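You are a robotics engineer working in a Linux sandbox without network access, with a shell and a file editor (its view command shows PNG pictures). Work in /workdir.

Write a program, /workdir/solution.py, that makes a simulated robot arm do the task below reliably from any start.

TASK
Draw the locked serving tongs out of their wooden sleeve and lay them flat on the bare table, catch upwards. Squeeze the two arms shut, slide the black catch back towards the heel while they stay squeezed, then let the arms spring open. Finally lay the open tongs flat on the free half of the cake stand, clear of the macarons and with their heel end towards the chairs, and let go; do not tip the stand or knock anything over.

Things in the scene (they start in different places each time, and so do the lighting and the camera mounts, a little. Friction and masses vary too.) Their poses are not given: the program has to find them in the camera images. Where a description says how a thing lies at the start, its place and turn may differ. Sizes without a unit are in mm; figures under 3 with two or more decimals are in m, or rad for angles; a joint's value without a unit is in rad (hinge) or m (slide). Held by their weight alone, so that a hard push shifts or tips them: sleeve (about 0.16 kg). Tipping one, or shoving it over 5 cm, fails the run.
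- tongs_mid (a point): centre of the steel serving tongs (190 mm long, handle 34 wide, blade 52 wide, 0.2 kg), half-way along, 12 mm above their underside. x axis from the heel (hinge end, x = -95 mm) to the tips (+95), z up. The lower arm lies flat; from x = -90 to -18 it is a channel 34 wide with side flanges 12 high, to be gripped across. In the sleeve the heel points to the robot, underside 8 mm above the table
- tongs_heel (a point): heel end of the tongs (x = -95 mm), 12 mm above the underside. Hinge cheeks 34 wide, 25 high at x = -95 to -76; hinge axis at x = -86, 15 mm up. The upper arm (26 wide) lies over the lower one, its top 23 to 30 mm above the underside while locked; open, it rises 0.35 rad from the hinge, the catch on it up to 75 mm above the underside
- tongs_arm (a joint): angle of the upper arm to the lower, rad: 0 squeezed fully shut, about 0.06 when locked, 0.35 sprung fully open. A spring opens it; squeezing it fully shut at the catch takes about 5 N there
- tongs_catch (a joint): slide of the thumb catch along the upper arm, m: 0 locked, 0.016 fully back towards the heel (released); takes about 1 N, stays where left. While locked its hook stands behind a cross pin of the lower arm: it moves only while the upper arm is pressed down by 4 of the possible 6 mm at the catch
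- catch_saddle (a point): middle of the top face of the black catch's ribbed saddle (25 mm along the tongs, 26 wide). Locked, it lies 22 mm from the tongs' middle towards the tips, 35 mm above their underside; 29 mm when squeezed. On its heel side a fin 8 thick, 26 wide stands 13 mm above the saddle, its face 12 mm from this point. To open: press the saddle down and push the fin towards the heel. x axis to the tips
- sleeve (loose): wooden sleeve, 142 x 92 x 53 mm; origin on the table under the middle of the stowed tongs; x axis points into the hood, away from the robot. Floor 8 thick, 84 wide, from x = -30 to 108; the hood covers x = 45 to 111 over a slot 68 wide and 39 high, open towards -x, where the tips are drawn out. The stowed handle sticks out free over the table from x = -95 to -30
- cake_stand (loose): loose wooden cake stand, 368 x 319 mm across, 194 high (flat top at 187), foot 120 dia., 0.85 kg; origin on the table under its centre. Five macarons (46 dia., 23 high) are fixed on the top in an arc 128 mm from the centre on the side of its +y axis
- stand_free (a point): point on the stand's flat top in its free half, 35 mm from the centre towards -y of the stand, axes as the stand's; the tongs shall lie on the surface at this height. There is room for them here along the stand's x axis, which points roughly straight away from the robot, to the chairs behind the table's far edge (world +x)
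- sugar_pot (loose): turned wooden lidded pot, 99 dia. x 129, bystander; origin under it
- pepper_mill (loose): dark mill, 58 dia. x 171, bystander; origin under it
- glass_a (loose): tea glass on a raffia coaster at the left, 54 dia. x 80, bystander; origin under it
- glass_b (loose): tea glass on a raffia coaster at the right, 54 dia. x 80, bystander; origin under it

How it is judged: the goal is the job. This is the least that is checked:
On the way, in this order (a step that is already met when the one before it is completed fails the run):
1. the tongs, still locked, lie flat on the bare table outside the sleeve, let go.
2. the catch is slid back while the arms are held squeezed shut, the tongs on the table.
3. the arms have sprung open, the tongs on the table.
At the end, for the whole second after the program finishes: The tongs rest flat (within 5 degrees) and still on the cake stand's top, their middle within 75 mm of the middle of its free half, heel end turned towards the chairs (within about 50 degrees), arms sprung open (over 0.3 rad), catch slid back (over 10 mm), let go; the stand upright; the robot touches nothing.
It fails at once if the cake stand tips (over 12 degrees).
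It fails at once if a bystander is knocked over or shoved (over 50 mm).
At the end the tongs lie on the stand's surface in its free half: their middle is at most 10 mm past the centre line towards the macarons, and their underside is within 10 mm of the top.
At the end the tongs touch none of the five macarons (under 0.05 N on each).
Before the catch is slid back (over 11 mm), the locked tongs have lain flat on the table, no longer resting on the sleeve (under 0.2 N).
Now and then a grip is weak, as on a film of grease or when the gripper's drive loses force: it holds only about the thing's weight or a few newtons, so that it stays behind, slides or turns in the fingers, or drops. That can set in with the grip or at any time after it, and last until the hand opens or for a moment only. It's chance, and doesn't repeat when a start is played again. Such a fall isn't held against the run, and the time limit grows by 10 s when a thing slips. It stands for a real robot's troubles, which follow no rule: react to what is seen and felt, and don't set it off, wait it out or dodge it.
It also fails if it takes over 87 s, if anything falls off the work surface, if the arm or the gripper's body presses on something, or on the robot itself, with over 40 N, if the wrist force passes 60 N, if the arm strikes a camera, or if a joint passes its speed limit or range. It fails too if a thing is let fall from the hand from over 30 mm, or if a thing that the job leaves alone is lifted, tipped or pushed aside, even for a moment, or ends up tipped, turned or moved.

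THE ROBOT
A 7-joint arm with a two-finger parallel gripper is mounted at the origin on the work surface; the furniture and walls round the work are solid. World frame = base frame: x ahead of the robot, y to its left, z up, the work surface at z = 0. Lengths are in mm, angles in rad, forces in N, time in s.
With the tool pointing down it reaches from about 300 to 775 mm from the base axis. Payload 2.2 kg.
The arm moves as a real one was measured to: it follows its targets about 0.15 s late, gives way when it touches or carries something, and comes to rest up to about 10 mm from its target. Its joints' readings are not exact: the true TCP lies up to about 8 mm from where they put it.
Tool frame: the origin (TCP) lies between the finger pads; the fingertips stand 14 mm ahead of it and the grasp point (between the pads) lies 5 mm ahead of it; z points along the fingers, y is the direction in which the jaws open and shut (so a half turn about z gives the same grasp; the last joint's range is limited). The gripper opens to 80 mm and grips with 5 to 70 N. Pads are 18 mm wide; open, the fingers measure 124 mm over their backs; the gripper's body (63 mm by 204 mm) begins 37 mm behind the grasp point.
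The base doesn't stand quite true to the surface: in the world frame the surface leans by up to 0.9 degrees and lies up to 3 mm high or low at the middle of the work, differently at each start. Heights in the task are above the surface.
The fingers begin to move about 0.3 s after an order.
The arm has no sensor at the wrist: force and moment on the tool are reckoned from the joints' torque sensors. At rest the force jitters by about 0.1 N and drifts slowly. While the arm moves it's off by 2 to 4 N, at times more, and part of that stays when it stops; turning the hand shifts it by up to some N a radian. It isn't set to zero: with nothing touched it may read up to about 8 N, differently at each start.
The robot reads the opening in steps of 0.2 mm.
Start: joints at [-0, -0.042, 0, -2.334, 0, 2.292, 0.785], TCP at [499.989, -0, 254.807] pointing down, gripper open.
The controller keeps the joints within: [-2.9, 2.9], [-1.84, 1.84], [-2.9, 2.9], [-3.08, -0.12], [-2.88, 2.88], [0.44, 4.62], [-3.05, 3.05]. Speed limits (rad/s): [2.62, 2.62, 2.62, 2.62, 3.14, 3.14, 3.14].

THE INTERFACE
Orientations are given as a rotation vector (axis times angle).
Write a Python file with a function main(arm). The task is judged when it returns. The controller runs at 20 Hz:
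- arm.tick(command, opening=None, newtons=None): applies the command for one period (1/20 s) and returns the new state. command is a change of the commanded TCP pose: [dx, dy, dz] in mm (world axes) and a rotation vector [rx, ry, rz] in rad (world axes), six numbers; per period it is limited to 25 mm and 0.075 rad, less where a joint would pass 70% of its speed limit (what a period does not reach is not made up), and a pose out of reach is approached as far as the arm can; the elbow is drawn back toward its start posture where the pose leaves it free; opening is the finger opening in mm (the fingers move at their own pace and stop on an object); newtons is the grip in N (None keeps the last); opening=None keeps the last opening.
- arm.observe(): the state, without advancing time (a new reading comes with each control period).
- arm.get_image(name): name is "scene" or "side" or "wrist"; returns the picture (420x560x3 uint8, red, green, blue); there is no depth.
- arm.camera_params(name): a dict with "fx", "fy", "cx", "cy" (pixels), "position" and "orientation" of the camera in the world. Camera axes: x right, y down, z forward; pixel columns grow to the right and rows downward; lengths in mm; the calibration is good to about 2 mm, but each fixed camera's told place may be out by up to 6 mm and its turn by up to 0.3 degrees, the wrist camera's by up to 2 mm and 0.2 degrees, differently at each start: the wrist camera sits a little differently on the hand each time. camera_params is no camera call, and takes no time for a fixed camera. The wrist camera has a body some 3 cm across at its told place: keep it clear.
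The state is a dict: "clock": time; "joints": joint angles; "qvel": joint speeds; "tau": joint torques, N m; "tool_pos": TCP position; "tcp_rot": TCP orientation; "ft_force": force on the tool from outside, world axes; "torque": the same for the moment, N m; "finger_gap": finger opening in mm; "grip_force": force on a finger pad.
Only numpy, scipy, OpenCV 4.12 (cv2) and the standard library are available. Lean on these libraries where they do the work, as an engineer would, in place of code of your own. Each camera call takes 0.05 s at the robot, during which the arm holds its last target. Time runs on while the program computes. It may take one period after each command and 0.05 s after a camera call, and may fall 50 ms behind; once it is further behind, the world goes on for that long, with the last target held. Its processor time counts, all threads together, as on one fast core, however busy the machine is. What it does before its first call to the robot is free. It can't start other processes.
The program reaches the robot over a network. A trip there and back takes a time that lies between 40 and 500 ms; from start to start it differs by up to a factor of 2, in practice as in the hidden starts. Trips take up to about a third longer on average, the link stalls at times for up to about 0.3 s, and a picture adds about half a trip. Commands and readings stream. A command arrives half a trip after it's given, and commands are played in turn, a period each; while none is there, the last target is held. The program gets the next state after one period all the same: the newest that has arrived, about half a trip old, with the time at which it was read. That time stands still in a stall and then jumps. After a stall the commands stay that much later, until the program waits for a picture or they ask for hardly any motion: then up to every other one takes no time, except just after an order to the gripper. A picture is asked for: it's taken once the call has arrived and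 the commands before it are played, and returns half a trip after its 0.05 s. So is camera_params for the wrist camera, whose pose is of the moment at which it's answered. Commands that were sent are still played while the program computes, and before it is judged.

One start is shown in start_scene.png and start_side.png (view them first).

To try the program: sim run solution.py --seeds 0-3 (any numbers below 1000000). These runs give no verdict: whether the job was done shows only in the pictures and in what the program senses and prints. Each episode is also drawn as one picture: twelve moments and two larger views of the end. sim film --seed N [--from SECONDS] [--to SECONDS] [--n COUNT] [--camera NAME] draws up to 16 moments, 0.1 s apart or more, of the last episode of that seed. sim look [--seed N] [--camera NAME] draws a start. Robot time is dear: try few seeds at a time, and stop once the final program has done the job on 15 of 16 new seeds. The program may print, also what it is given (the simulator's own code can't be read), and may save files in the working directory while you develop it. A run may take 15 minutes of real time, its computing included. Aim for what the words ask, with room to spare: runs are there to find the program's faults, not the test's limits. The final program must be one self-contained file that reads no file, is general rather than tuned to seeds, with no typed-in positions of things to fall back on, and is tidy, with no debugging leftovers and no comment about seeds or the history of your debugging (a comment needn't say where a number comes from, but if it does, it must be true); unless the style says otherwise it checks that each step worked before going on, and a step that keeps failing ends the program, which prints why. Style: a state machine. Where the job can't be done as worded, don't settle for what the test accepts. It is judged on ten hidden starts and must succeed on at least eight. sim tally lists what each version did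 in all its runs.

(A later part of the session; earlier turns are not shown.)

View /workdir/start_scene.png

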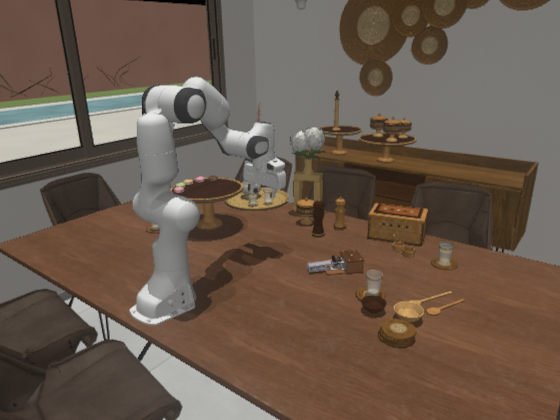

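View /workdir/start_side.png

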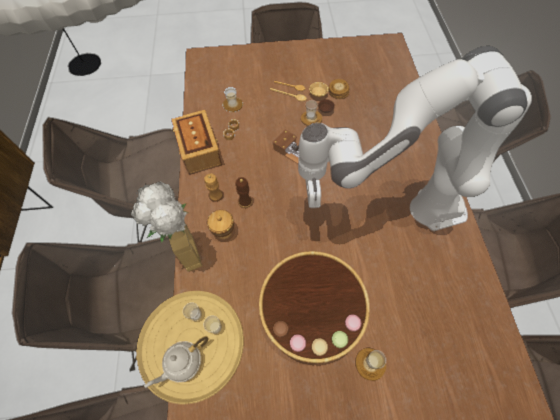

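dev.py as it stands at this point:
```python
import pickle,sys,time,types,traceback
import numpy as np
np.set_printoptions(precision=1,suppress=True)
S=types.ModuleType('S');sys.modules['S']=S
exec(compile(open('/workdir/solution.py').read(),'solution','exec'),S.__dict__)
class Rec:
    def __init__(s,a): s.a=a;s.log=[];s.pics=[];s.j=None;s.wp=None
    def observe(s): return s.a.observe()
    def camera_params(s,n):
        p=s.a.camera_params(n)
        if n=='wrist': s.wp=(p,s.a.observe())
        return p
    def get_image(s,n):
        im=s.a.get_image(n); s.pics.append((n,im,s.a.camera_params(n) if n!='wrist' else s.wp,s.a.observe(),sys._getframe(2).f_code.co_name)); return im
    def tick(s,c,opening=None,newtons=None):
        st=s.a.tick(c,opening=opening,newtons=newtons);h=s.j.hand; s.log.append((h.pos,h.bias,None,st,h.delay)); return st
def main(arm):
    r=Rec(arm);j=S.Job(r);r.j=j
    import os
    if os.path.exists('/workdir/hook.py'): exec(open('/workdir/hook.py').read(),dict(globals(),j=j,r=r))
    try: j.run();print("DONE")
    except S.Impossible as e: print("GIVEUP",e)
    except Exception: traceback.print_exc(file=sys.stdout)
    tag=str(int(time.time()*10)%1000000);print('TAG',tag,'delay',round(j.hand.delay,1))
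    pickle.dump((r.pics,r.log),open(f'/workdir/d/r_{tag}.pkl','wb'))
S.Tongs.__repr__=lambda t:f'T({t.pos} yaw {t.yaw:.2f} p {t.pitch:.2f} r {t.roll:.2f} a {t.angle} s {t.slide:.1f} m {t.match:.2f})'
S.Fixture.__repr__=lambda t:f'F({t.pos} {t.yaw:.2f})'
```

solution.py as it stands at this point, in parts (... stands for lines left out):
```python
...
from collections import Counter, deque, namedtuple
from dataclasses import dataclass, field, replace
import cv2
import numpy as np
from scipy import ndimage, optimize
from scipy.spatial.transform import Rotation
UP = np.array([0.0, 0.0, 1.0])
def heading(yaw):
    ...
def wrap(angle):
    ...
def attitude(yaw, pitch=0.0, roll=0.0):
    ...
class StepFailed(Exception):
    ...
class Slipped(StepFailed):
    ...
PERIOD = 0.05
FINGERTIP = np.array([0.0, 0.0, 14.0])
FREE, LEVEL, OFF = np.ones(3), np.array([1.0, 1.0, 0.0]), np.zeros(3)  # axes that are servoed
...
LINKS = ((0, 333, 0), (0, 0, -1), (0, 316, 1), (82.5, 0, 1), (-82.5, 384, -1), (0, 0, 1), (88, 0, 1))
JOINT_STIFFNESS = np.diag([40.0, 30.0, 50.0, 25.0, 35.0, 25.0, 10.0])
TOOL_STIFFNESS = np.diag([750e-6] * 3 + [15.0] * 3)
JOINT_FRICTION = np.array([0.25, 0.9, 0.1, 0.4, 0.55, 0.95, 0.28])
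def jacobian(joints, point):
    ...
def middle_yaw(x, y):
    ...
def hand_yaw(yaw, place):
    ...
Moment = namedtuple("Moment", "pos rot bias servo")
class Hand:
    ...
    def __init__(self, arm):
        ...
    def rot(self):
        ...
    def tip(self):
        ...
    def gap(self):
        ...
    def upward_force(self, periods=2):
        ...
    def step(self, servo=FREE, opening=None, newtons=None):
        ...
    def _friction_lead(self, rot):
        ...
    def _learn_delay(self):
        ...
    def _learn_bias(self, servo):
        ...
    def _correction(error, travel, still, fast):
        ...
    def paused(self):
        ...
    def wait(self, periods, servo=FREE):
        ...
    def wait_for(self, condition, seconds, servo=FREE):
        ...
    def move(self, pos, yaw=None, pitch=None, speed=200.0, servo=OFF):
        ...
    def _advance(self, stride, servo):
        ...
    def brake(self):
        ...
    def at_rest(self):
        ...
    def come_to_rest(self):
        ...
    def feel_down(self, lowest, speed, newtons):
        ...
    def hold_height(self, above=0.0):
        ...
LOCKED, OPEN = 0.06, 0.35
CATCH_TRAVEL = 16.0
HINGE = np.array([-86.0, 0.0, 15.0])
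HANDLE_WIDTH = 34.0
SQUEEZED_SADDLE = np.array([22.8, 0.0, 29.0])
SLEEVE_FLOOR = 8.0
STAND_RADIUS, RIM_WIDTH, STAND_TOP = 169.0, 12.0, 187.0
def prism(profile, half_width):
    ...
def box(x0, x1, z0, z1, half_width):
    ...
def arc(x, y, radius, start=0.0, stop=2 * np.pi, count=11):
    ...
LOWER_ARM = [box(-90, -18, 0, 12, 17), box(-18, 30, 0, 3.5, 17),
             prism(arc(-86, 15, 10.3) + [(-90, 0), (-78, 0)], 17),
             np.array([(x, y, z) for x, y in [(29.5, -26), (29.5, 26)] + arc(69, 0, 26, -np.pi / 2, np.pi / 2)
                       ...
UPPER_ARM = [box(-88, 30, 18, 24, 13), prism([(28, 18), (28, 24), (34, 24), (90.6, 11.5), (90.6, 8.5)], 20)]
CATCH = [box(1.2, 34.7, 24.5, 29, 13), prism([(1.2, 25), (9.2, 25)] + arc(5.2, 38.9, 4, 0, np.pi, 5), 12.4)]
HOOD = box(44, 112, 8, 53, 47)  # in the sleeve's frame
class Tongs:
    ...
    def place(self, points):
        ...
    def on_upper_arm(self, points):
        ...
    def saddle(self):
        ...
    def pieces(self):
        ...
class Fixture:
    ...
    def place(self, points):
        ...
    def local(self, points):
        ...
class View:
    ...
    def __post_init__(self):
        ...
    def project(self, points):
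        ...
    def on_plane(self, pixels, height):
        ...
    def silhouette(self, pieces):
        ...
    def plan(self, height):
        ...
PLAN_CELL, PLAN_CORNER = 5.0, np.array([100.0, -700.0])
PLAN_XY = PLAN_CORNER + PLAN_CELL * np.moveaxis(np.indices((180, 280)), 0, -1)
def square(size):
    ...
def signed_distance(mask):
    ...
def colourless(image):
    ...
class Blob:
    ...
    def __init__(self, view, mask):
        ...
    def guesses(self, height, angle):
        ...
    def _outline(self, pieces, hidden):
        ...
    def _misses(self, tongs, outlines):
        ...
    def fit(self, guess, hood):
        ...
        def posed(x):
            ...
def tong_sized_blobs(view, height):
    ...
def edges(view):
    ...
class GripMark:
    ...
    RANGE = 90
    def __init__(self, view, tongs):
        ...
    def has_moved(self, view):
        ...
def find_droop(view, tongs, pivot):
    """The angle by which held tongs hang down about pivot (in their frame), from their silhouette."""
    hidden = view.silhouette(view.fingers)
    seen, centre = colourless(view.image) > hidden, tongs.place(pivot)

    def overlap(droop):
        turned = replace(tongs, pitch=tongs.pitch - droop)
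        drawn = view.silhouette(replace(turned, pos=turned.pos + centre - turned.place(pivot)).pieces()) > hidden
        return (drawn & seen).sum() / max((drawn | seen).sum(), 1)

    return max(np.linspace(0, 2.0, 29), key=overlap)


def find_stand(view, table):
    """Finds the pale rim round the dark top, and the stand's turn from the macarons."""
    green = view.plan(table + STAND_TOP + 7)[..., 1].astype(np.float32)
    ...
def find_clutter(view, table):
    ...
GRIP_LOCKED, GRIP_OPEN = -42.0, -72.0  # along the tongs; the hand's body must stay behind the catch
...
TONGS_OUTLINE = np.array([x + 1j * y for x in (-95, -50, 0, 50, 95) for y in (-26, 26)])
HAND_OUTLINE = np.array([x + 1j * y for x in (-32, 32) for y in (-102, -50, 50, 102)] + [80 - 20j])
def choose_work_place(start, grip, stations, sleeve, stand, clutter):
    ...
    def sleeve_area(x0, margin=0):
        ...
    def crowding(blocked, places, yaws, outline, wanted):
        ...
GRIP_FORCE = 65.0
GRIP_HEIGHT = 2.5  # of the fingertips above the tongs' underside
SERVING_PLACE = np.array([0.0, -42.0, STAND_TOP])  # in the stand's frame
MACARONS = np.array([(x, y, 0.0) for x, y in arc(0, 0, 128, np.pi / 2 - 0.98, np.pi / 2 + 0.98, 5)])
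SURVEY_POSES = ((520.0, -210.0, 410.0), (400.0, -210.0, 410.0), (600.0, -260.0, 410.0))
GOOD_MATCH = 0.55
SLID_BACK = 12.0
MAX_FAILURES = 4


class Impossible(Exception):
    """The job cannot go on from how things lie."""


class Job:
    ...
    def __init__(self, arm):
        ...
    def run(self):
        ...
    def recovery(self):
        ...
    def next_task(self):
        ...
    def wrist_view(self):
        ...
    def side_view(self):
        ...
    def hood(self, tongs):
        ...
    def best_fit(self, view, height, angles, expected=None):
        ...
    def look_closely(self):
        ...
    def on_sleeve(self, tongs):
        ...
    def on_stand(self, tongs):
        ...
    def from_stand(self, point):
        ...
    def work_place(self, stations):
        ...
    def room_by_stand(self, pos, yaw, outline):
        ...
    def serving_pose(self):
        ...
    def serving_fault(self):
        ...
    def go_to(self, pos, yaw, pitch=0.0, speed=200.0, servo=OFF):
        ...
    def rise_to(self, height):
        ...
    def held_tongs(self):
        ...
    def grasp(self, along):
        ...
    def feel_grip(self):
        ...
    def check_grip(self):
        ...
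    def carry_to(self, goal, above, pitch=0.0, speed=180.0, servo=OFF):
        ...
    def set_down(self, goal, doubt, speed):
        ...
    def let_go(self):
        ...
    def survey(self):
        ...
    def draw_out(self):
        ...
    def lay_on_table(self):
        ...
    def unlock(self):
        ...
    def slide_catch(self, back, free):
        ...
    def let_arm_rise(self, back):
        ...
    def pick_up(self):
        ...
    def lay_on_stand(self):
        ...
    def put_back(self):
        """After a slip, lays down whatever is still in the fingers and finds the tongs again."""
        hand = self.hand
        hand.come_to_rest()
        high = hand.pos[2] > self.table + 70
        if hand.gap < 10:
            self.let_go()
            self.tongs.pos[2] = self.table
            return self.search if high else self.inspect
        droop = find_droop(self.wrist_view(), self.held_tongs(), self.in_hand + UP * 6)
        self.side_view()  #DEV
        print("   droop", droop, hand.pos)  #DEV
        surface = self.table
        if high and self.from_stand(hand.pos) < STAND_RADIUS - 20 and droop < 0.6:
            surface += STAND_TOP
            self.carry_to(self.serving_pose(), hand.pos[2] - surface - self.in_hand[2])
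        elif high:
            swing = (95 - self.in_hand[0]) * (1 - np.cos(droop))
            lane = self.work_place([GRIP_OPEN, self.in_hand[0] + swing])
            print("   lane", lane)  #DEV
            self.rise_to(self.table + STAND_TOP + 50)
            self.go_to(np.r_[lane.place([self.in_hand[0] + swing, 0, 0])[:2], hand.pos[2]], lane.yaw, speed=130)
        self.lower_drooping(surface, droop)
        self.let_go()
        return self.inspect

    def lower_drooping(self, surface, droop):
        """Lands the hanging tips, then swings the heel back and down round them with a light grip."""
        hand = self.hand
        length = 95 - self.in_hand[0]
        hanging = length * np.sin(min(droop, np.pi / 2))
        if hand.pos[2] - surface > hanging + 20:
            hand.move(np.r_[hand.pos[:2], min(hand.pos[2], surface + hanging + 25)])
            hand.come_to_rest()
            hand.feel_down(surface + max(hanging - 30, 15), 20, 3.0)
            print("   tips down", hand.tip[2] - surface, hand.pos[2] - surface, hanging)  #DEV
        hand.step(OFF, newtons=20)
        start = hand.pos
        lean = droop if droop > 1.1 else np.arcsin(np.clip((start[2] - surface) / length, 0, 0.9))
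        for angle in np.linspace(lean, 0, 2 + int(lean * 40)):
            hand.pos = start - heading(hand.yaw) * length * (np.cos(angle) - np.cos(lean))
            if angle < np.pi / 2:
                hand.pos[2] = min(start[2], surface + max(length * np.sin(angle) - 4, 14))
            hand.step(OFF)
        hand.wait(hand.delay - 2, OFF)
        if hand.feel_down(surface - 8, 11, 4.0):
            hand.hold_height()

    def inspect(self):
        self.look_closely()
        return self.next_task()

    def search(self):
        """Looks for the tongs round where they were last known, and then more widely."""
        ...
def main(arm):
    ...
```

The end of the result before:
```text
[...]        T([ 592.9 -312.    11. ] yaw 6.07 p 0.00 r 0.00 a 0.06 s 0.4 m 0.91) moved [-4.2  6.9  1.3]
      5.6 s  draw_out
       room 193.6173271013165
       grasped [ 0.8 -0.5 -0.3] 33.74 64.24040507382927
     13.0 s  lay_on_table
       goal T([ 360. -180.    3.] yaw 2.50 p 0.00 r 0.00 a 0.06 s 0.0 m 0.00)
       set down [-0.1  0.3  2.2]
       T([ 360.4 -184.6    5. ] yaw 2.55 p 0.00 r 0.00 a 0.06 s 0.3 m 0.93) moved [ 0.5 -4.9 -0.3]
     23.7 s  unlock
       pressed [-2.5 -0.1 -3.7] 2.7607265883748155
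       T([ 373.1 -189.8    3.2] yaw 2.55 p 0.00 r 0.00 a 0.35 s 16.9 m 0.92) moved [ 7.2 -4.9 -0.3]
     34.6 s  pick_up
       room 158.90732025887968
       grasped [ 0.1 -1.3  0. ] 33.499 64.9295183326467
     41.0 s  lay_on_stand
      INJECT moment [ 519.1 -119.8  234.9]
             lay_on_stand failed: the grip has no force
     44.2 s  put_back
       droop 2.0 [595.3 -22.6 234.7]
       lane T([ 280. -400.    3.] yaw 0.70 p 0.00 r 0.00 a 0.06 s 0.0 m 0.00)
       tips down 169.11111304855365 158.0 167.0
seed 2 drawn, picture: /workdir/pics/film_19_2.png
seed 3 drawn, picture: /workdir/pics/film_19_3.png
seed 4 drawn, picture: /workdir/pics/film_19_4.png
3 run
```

```bash
cd /workdir; sim film --seed 4 --from 46 --to 55.1 --n 12 --camera wrist; sim film --seed 4 --from 51.5 --to 55.1 --n 4 --camera scene
```

View /workdir/pics/part_3_4.png

View /workdir/pics/part_4_4.png

```text
picture: /workdir/pics/part_3_4.png
picture: /workdir/pics/part_4_4.png
```

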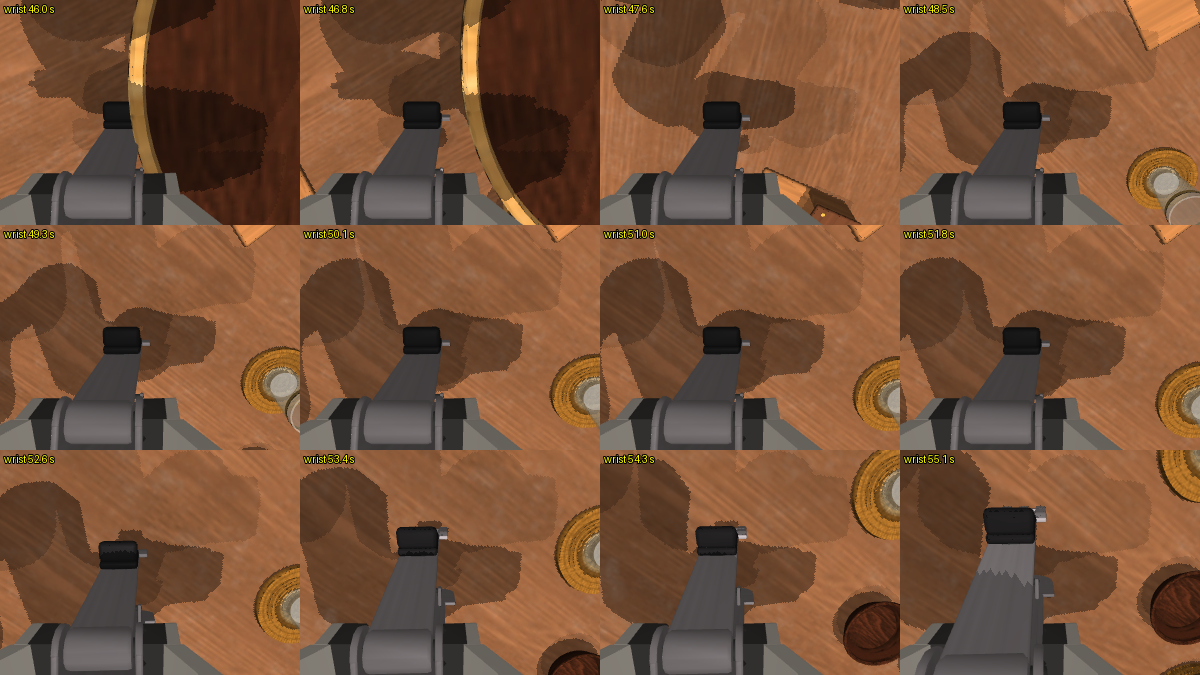

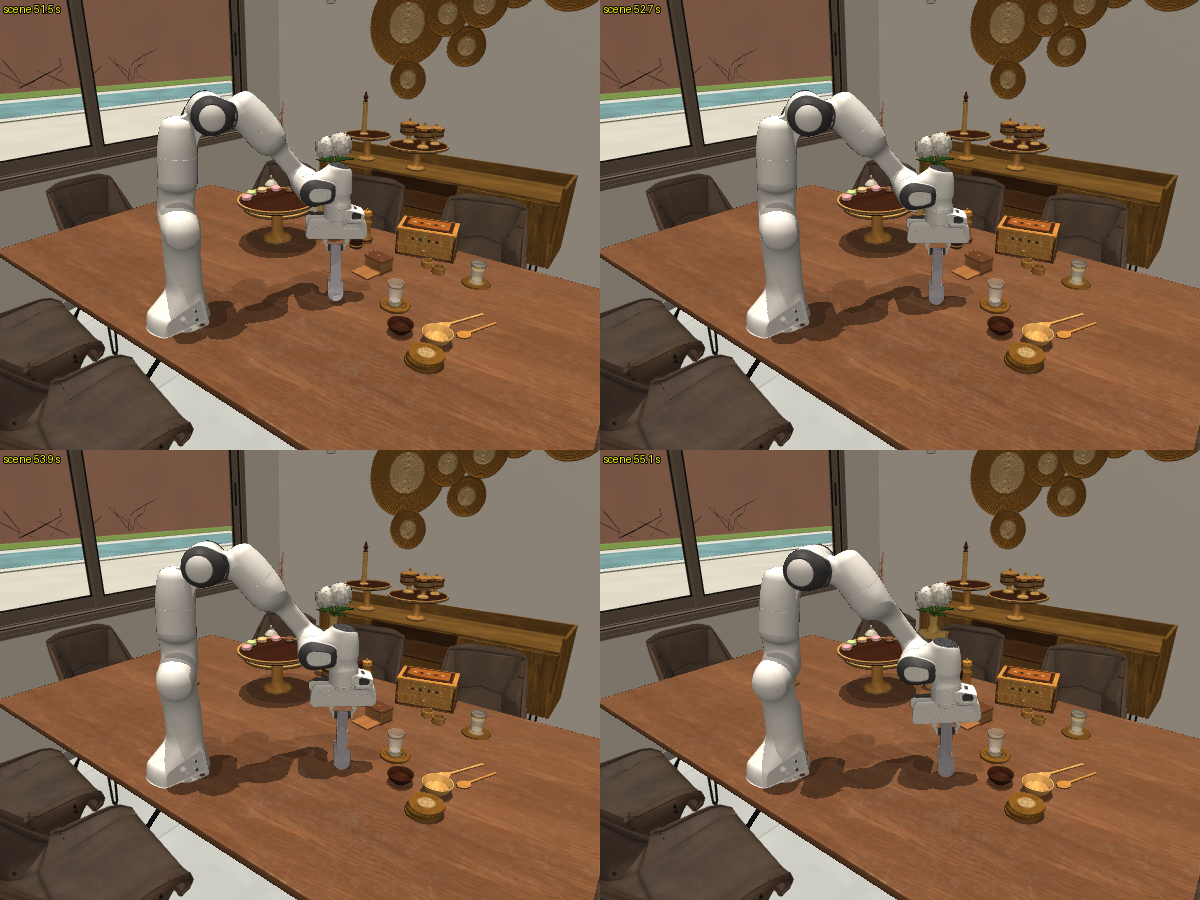

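```bash
cd /workdir; python3 - <<'E'
s=open('solution.py').read()
def rep(a,b):
    global s
    assert s.count(a)==1,(s.count(a),a)
    s=s.replace(a,b)
rep("np.linspace(0, 2.0, 29)","np.linspace(0, 2.3, 33)")
rep("        droop = find_droop(self.wrist_view(), self.held_tongs(), self.in_hand + UP * 6)\n        self.side_view()  #DEV\n        print(\"   droop\", droop, hand.pos)  #DEV\n","        droop = self.see_droop()\n")
rep("(1 - np.cos(droop))","(1 - np.cos(min(droop, 1.9)))")
i=s.index('    def lower_drooping(');j=s.index('    def inspect(self):')
s=s[:i]+'''    def see_droop(self):
        droop = find_droop(self.wrist_view(), self.held_tongs(), self.in_hand + UP * 6)
        print("   droop", droop, self.hand.tip, self.hand.upward_force())  #DEV
        return droop

    def lower_drooping(self, surface, droop):
        """Lands the hanging tips, then swings the heel back and down round them."""
        hand = self.hand
        length, free = 95 - self.in_hand[0], hand.upward_force(5)
        hanging = length * np.sin(min(droop, np.pi / 2))
        if hand.pos[2] - surface > hanging + 20:
            hand.move(np.r_[hand.pos[:2], min(hand.pos[2], surface + hanging + 22)])
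            hand.come_to_rest()
            free = hand.upward_force(3)
            hand.feel_down(surface + max(hanging - 30, 15), 20, 3.0)
        if droop > STEEP:
            # Only the lightest grip lets the table's friction turn the tongs past upright.
            hand.step(OFF, newtons=5)
            hand.wait(6, OFF)
            hand.move(hand.pos - heading(hand.yaw) * length * (np.cos(STEEP - 0.1) - np.cos(min(droop, 1.9))), speed=80)
            hand.come_to_rest()
            if hand.gap > 10 and self.see_droop() > STEEP + 0.15:
                hand.step(OFF, newtons=GRIP_FORCE)
                hand.wait(8, OFF)
                raise StepFailed("the tongs still stand on their tips")
        else:
            hand.step(OFF, newtons=15)
        start, lean = hand.pos, np.arcsin(np.clip((hand.pos[2] - surface) / length, 0, np.sin(STEEP)))
        for angle in np.linspace(lean, 0.08, 2 + int(lean * 36)):
            hand.pos = start - heading(hand.yaw) * length * (np.cos(angle) - np.cos(lean))
            hand.pos[2] = min(start[2], surface + length * np.sin(angle))
            hand.step(OFF)
            if hand.upward_force() - free > 16:
                raise StepFailed("the tongs do not swing down")
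        hand.wait(hand.delay - 2, OFF)
        if hand.feel_down(surface - 8, 11, 4.0):
            hand.hold_height()

'''+s[j:]
rep("MAX_FAILURES = 4","STEEP = 1.2  # a droop beyond which the tongs would jam between hand and table\nMAX_FAILURES = 4")
open('solution.py','w').write(s)
E
echo '{"6461":["lay_on_stand",42,"moment"],"6568":["lay_on_stand",12,"moment"]}' > faults.json; sim run dev.py --seeds 4-5 | grep -v -e closer -e slid -e "mark 0.9"
```

```text
seed 4: stopped at 87.00 s: out of time (87.0 s, 0.05 s of it while the program computed)
  peaks (forces smoothed over 0.04 s; joint_speed as a share of its limit): {'wrist_N': 16.35, 'joint_speed': 0.37}
  printed:
    FAULT 6461 ['lay_on_stand', 42, 'moment']
      0.2 s  survey
       F([630. 155.   0.] -0.30) T([ 597.1 -318.9    9.7] yaw 6.06 p 0.00 r 0.00 a 0.06 s 0.6 m 0.97)
       T([ 593.  -312.1   11.3] yaw 6.07 p 0.00 r 0.00 a 0.06 s 0.4 m 0.91) moved [-4.1  6.9  1.6]
      5.6 s  draw_out
       room 193.6673996207307
       grasped [ 0.7 -0.6 -0.3] 33.74 64.2218596336405
     13.0 s  lay_on_table
       goal T([ 360.  -180.     3.3] yaw 2.50 p 0.00 r 0.00 a 0.06 s 0.0 m 0.00)
       set down [-0.1  0.4  1.9]
       T([ 360.  -184.4    4.9] yaw 2.55 p 0.00 r 0.00 a 0.06 s 0.6 m 0.95) moved [ 0.2 -4.8 -0.2]
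     23.7 s  unlock
       pressed [-2.7  0.  -3.8] 2.700937503354602
       T([ 372.9 -189.5    3.5] yaw 2.55 p 0.00 r 0.00 a 0.35 s 16.5 m 0.92) moved [ 7.2 -4.9 -0. ]
     34.6 s  pick_up
       room 158.8861860631638
       grasped [ 0.1 -1.3  0. ] 33.499 64.92783081892412
     41.0 s  lay_on_stand
      INJECT moment [ 518.9 -119.7  235.2]
             lay_on_stand failed: the grip has no force
     44.2 s  put_back
       droop 2.15625 [598.1 -23.8 229.7] -3.1273855363198004
       lane T([ 280.  -400.     3.3] yaw 0.70 p 0.00 r 0.00 a 0.06 s 0.0 m 0.00)
       droop 1.86875 [ 299.1 -388.6  162.8] 3.696565892089539
             put_back failed: the tongs still stand on their tips
     55.2 s  put_back
       droop 1.86875 [ 298.9 -388.8  162.8] 3.7680451161592923
       lane T([ 420.  -260.     3.3] yaw 2.20 p 0.00 r 0.00 a 0.06 s 0.0 m 0.00)
       droop 1.86875 [ 412.1 -244.   158.2] 6.110028784771069
             put_back failed: the tongs still stand on their tips
     65.8 s  put_back
       droop 1.86875 [ 412.1 -244.2  158.2] 5.0154454725824
       lane T([ 420.  -260.     3.3] yaw 2.20 p 0.00 r 0.00 a 0.06 s 0.0 m 0.00)
       droop 0.7906249999999999 [ 412.  -242.5  150.5] -1.6077537296065707
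     79.7 s  inspect
       T([ 433.9 -272.2    3.7] yaw 2.18 p 0.00 r 0.00 a 0.35 s 16.1 m 0.90) moved [ 12.8 -15.1  -5.2]
     82.4 s  pick_up
       room 242.16008421151275
seed 5: stopped at 87.00 s: out of time (87.0 s, 0.12 s of it while the program computed)
  peaks (forces smoothed over 0.04 s; joint_speed as a share of its limit): {'wrist_N': 17.87, 'joint_speed': 0.51}
  printed:
    FAULT 6568 ['lay_on_stand', 12, 'moment']
      0.1 s  survey
       F([595. 165.   0.] -0.51) T([ 504.2 -161.3    4.3] yaw 6.12 p 0.00 r 0.00 a 0.06 s 0.9 m 0.96)
       T([ 505.8 -151.9    4.2] yaw 6.14 p 0.00 r 0.00 a 0.06 s 1.3 m 0.96) moved [ 1.6  9.4 -0.1]
      4.4 s  draw_out
       room 61.46990864898186
       grasped [ 1.   0.2 -0.2] 33.74 63.96378806510468
     11.2 s  lay_on_table
       goal T([ 260.  -320.    -3.8] yaw 2.20 p 0.00 r 0.00 a 0.06 s 0.0 m 0.00)
       set down [ 0.  -0.1 -2. ]
       T([ 260.1 -325.8   -5.8] yaw 2.26 p 0.00 r 0.00 a 0.06 s 0.6 m 0.97) moved [ 0.1 -5.7 -0. ]
     21.0 s  unlock
       pressed [-3.8 -0.1 -5.2] 1.2750237467454646
       T([ 268.  -335.9   -6.2] yaw 2.26 p 0.00 r 0.00 a 0.35 s 17.2 m 0.94) moved [ 2.6 -7.9 -0.2]
     31.3 s  pick_up
       room 348.276058830989
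       grasped [ 0.4 -0.6  0.1] 33.499 64.9367396775051
     37.0 s  lay_on_stand
      INJECT moment [ 313.8 -391.4  132.5]
             lay_on_stand failed: the grip has no force
     38.2 s  put_back
       droop 1.86875 [ 312.9 -394.5  230. ] -3.989126435849377
       lane T([ 280.  -280.    -3.8] yaw 1.00 p 0.00 r 0.00 a 0.06 s 0.0 m 0.00)
       droop 1.7968749999999998 [ 294.  -261.7  155.7] 3.059895603825411
             put_back failed: the tongs still stand on their tips
     47.5 s  put_back
       droop 1.7968749999999998 [ 293.9 -262.4  155.8] 2.3404199205204144
       lane T([ 280.  -280.    -3.8] yaw 1.00 p 0.00 r 0.00 a 0.06 s 0.0 m 0.00)
       droop 1.7968749999999998 [ 293.3 -260.7  155.5] 4.303976034830437
             put_back failed: the tongs still stand on their tips
     55.7 s  put_back
       droop 1.7968749999999998 [ 292.7 -261.4  155.5] 2.059074764129635
       lane T([ 280.  -260.    -3.8] yaw 1.00 p 0.00 r 0.00 a 0.06 s 0.0 m 0.00)
       droop 1.15 [ 290.6 -239.6  151.1] -1.269047056519876
     68.2 s  inspect
       T([ 271.5 -284.2   -5. ] yaw 1.00 p 0.00 r 0.00 a 0.35 s 16.5 m 0.95) moved [ -2.9 -13.8  -3.5]
     70.9 s  pick_up
       room 375.8860042627027
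       grasped [ 0.4 -0.9  0.2] 33.74 64.13376112120838
     76.9 s  lay_on_stand
       set down [-0.   0.1  6.5]
seed 4 drawn, picture: /workdir/pics/film_21_4.png
seed 5 drawn, picture: /workdir/pics/film_21_5.png
2 run
```

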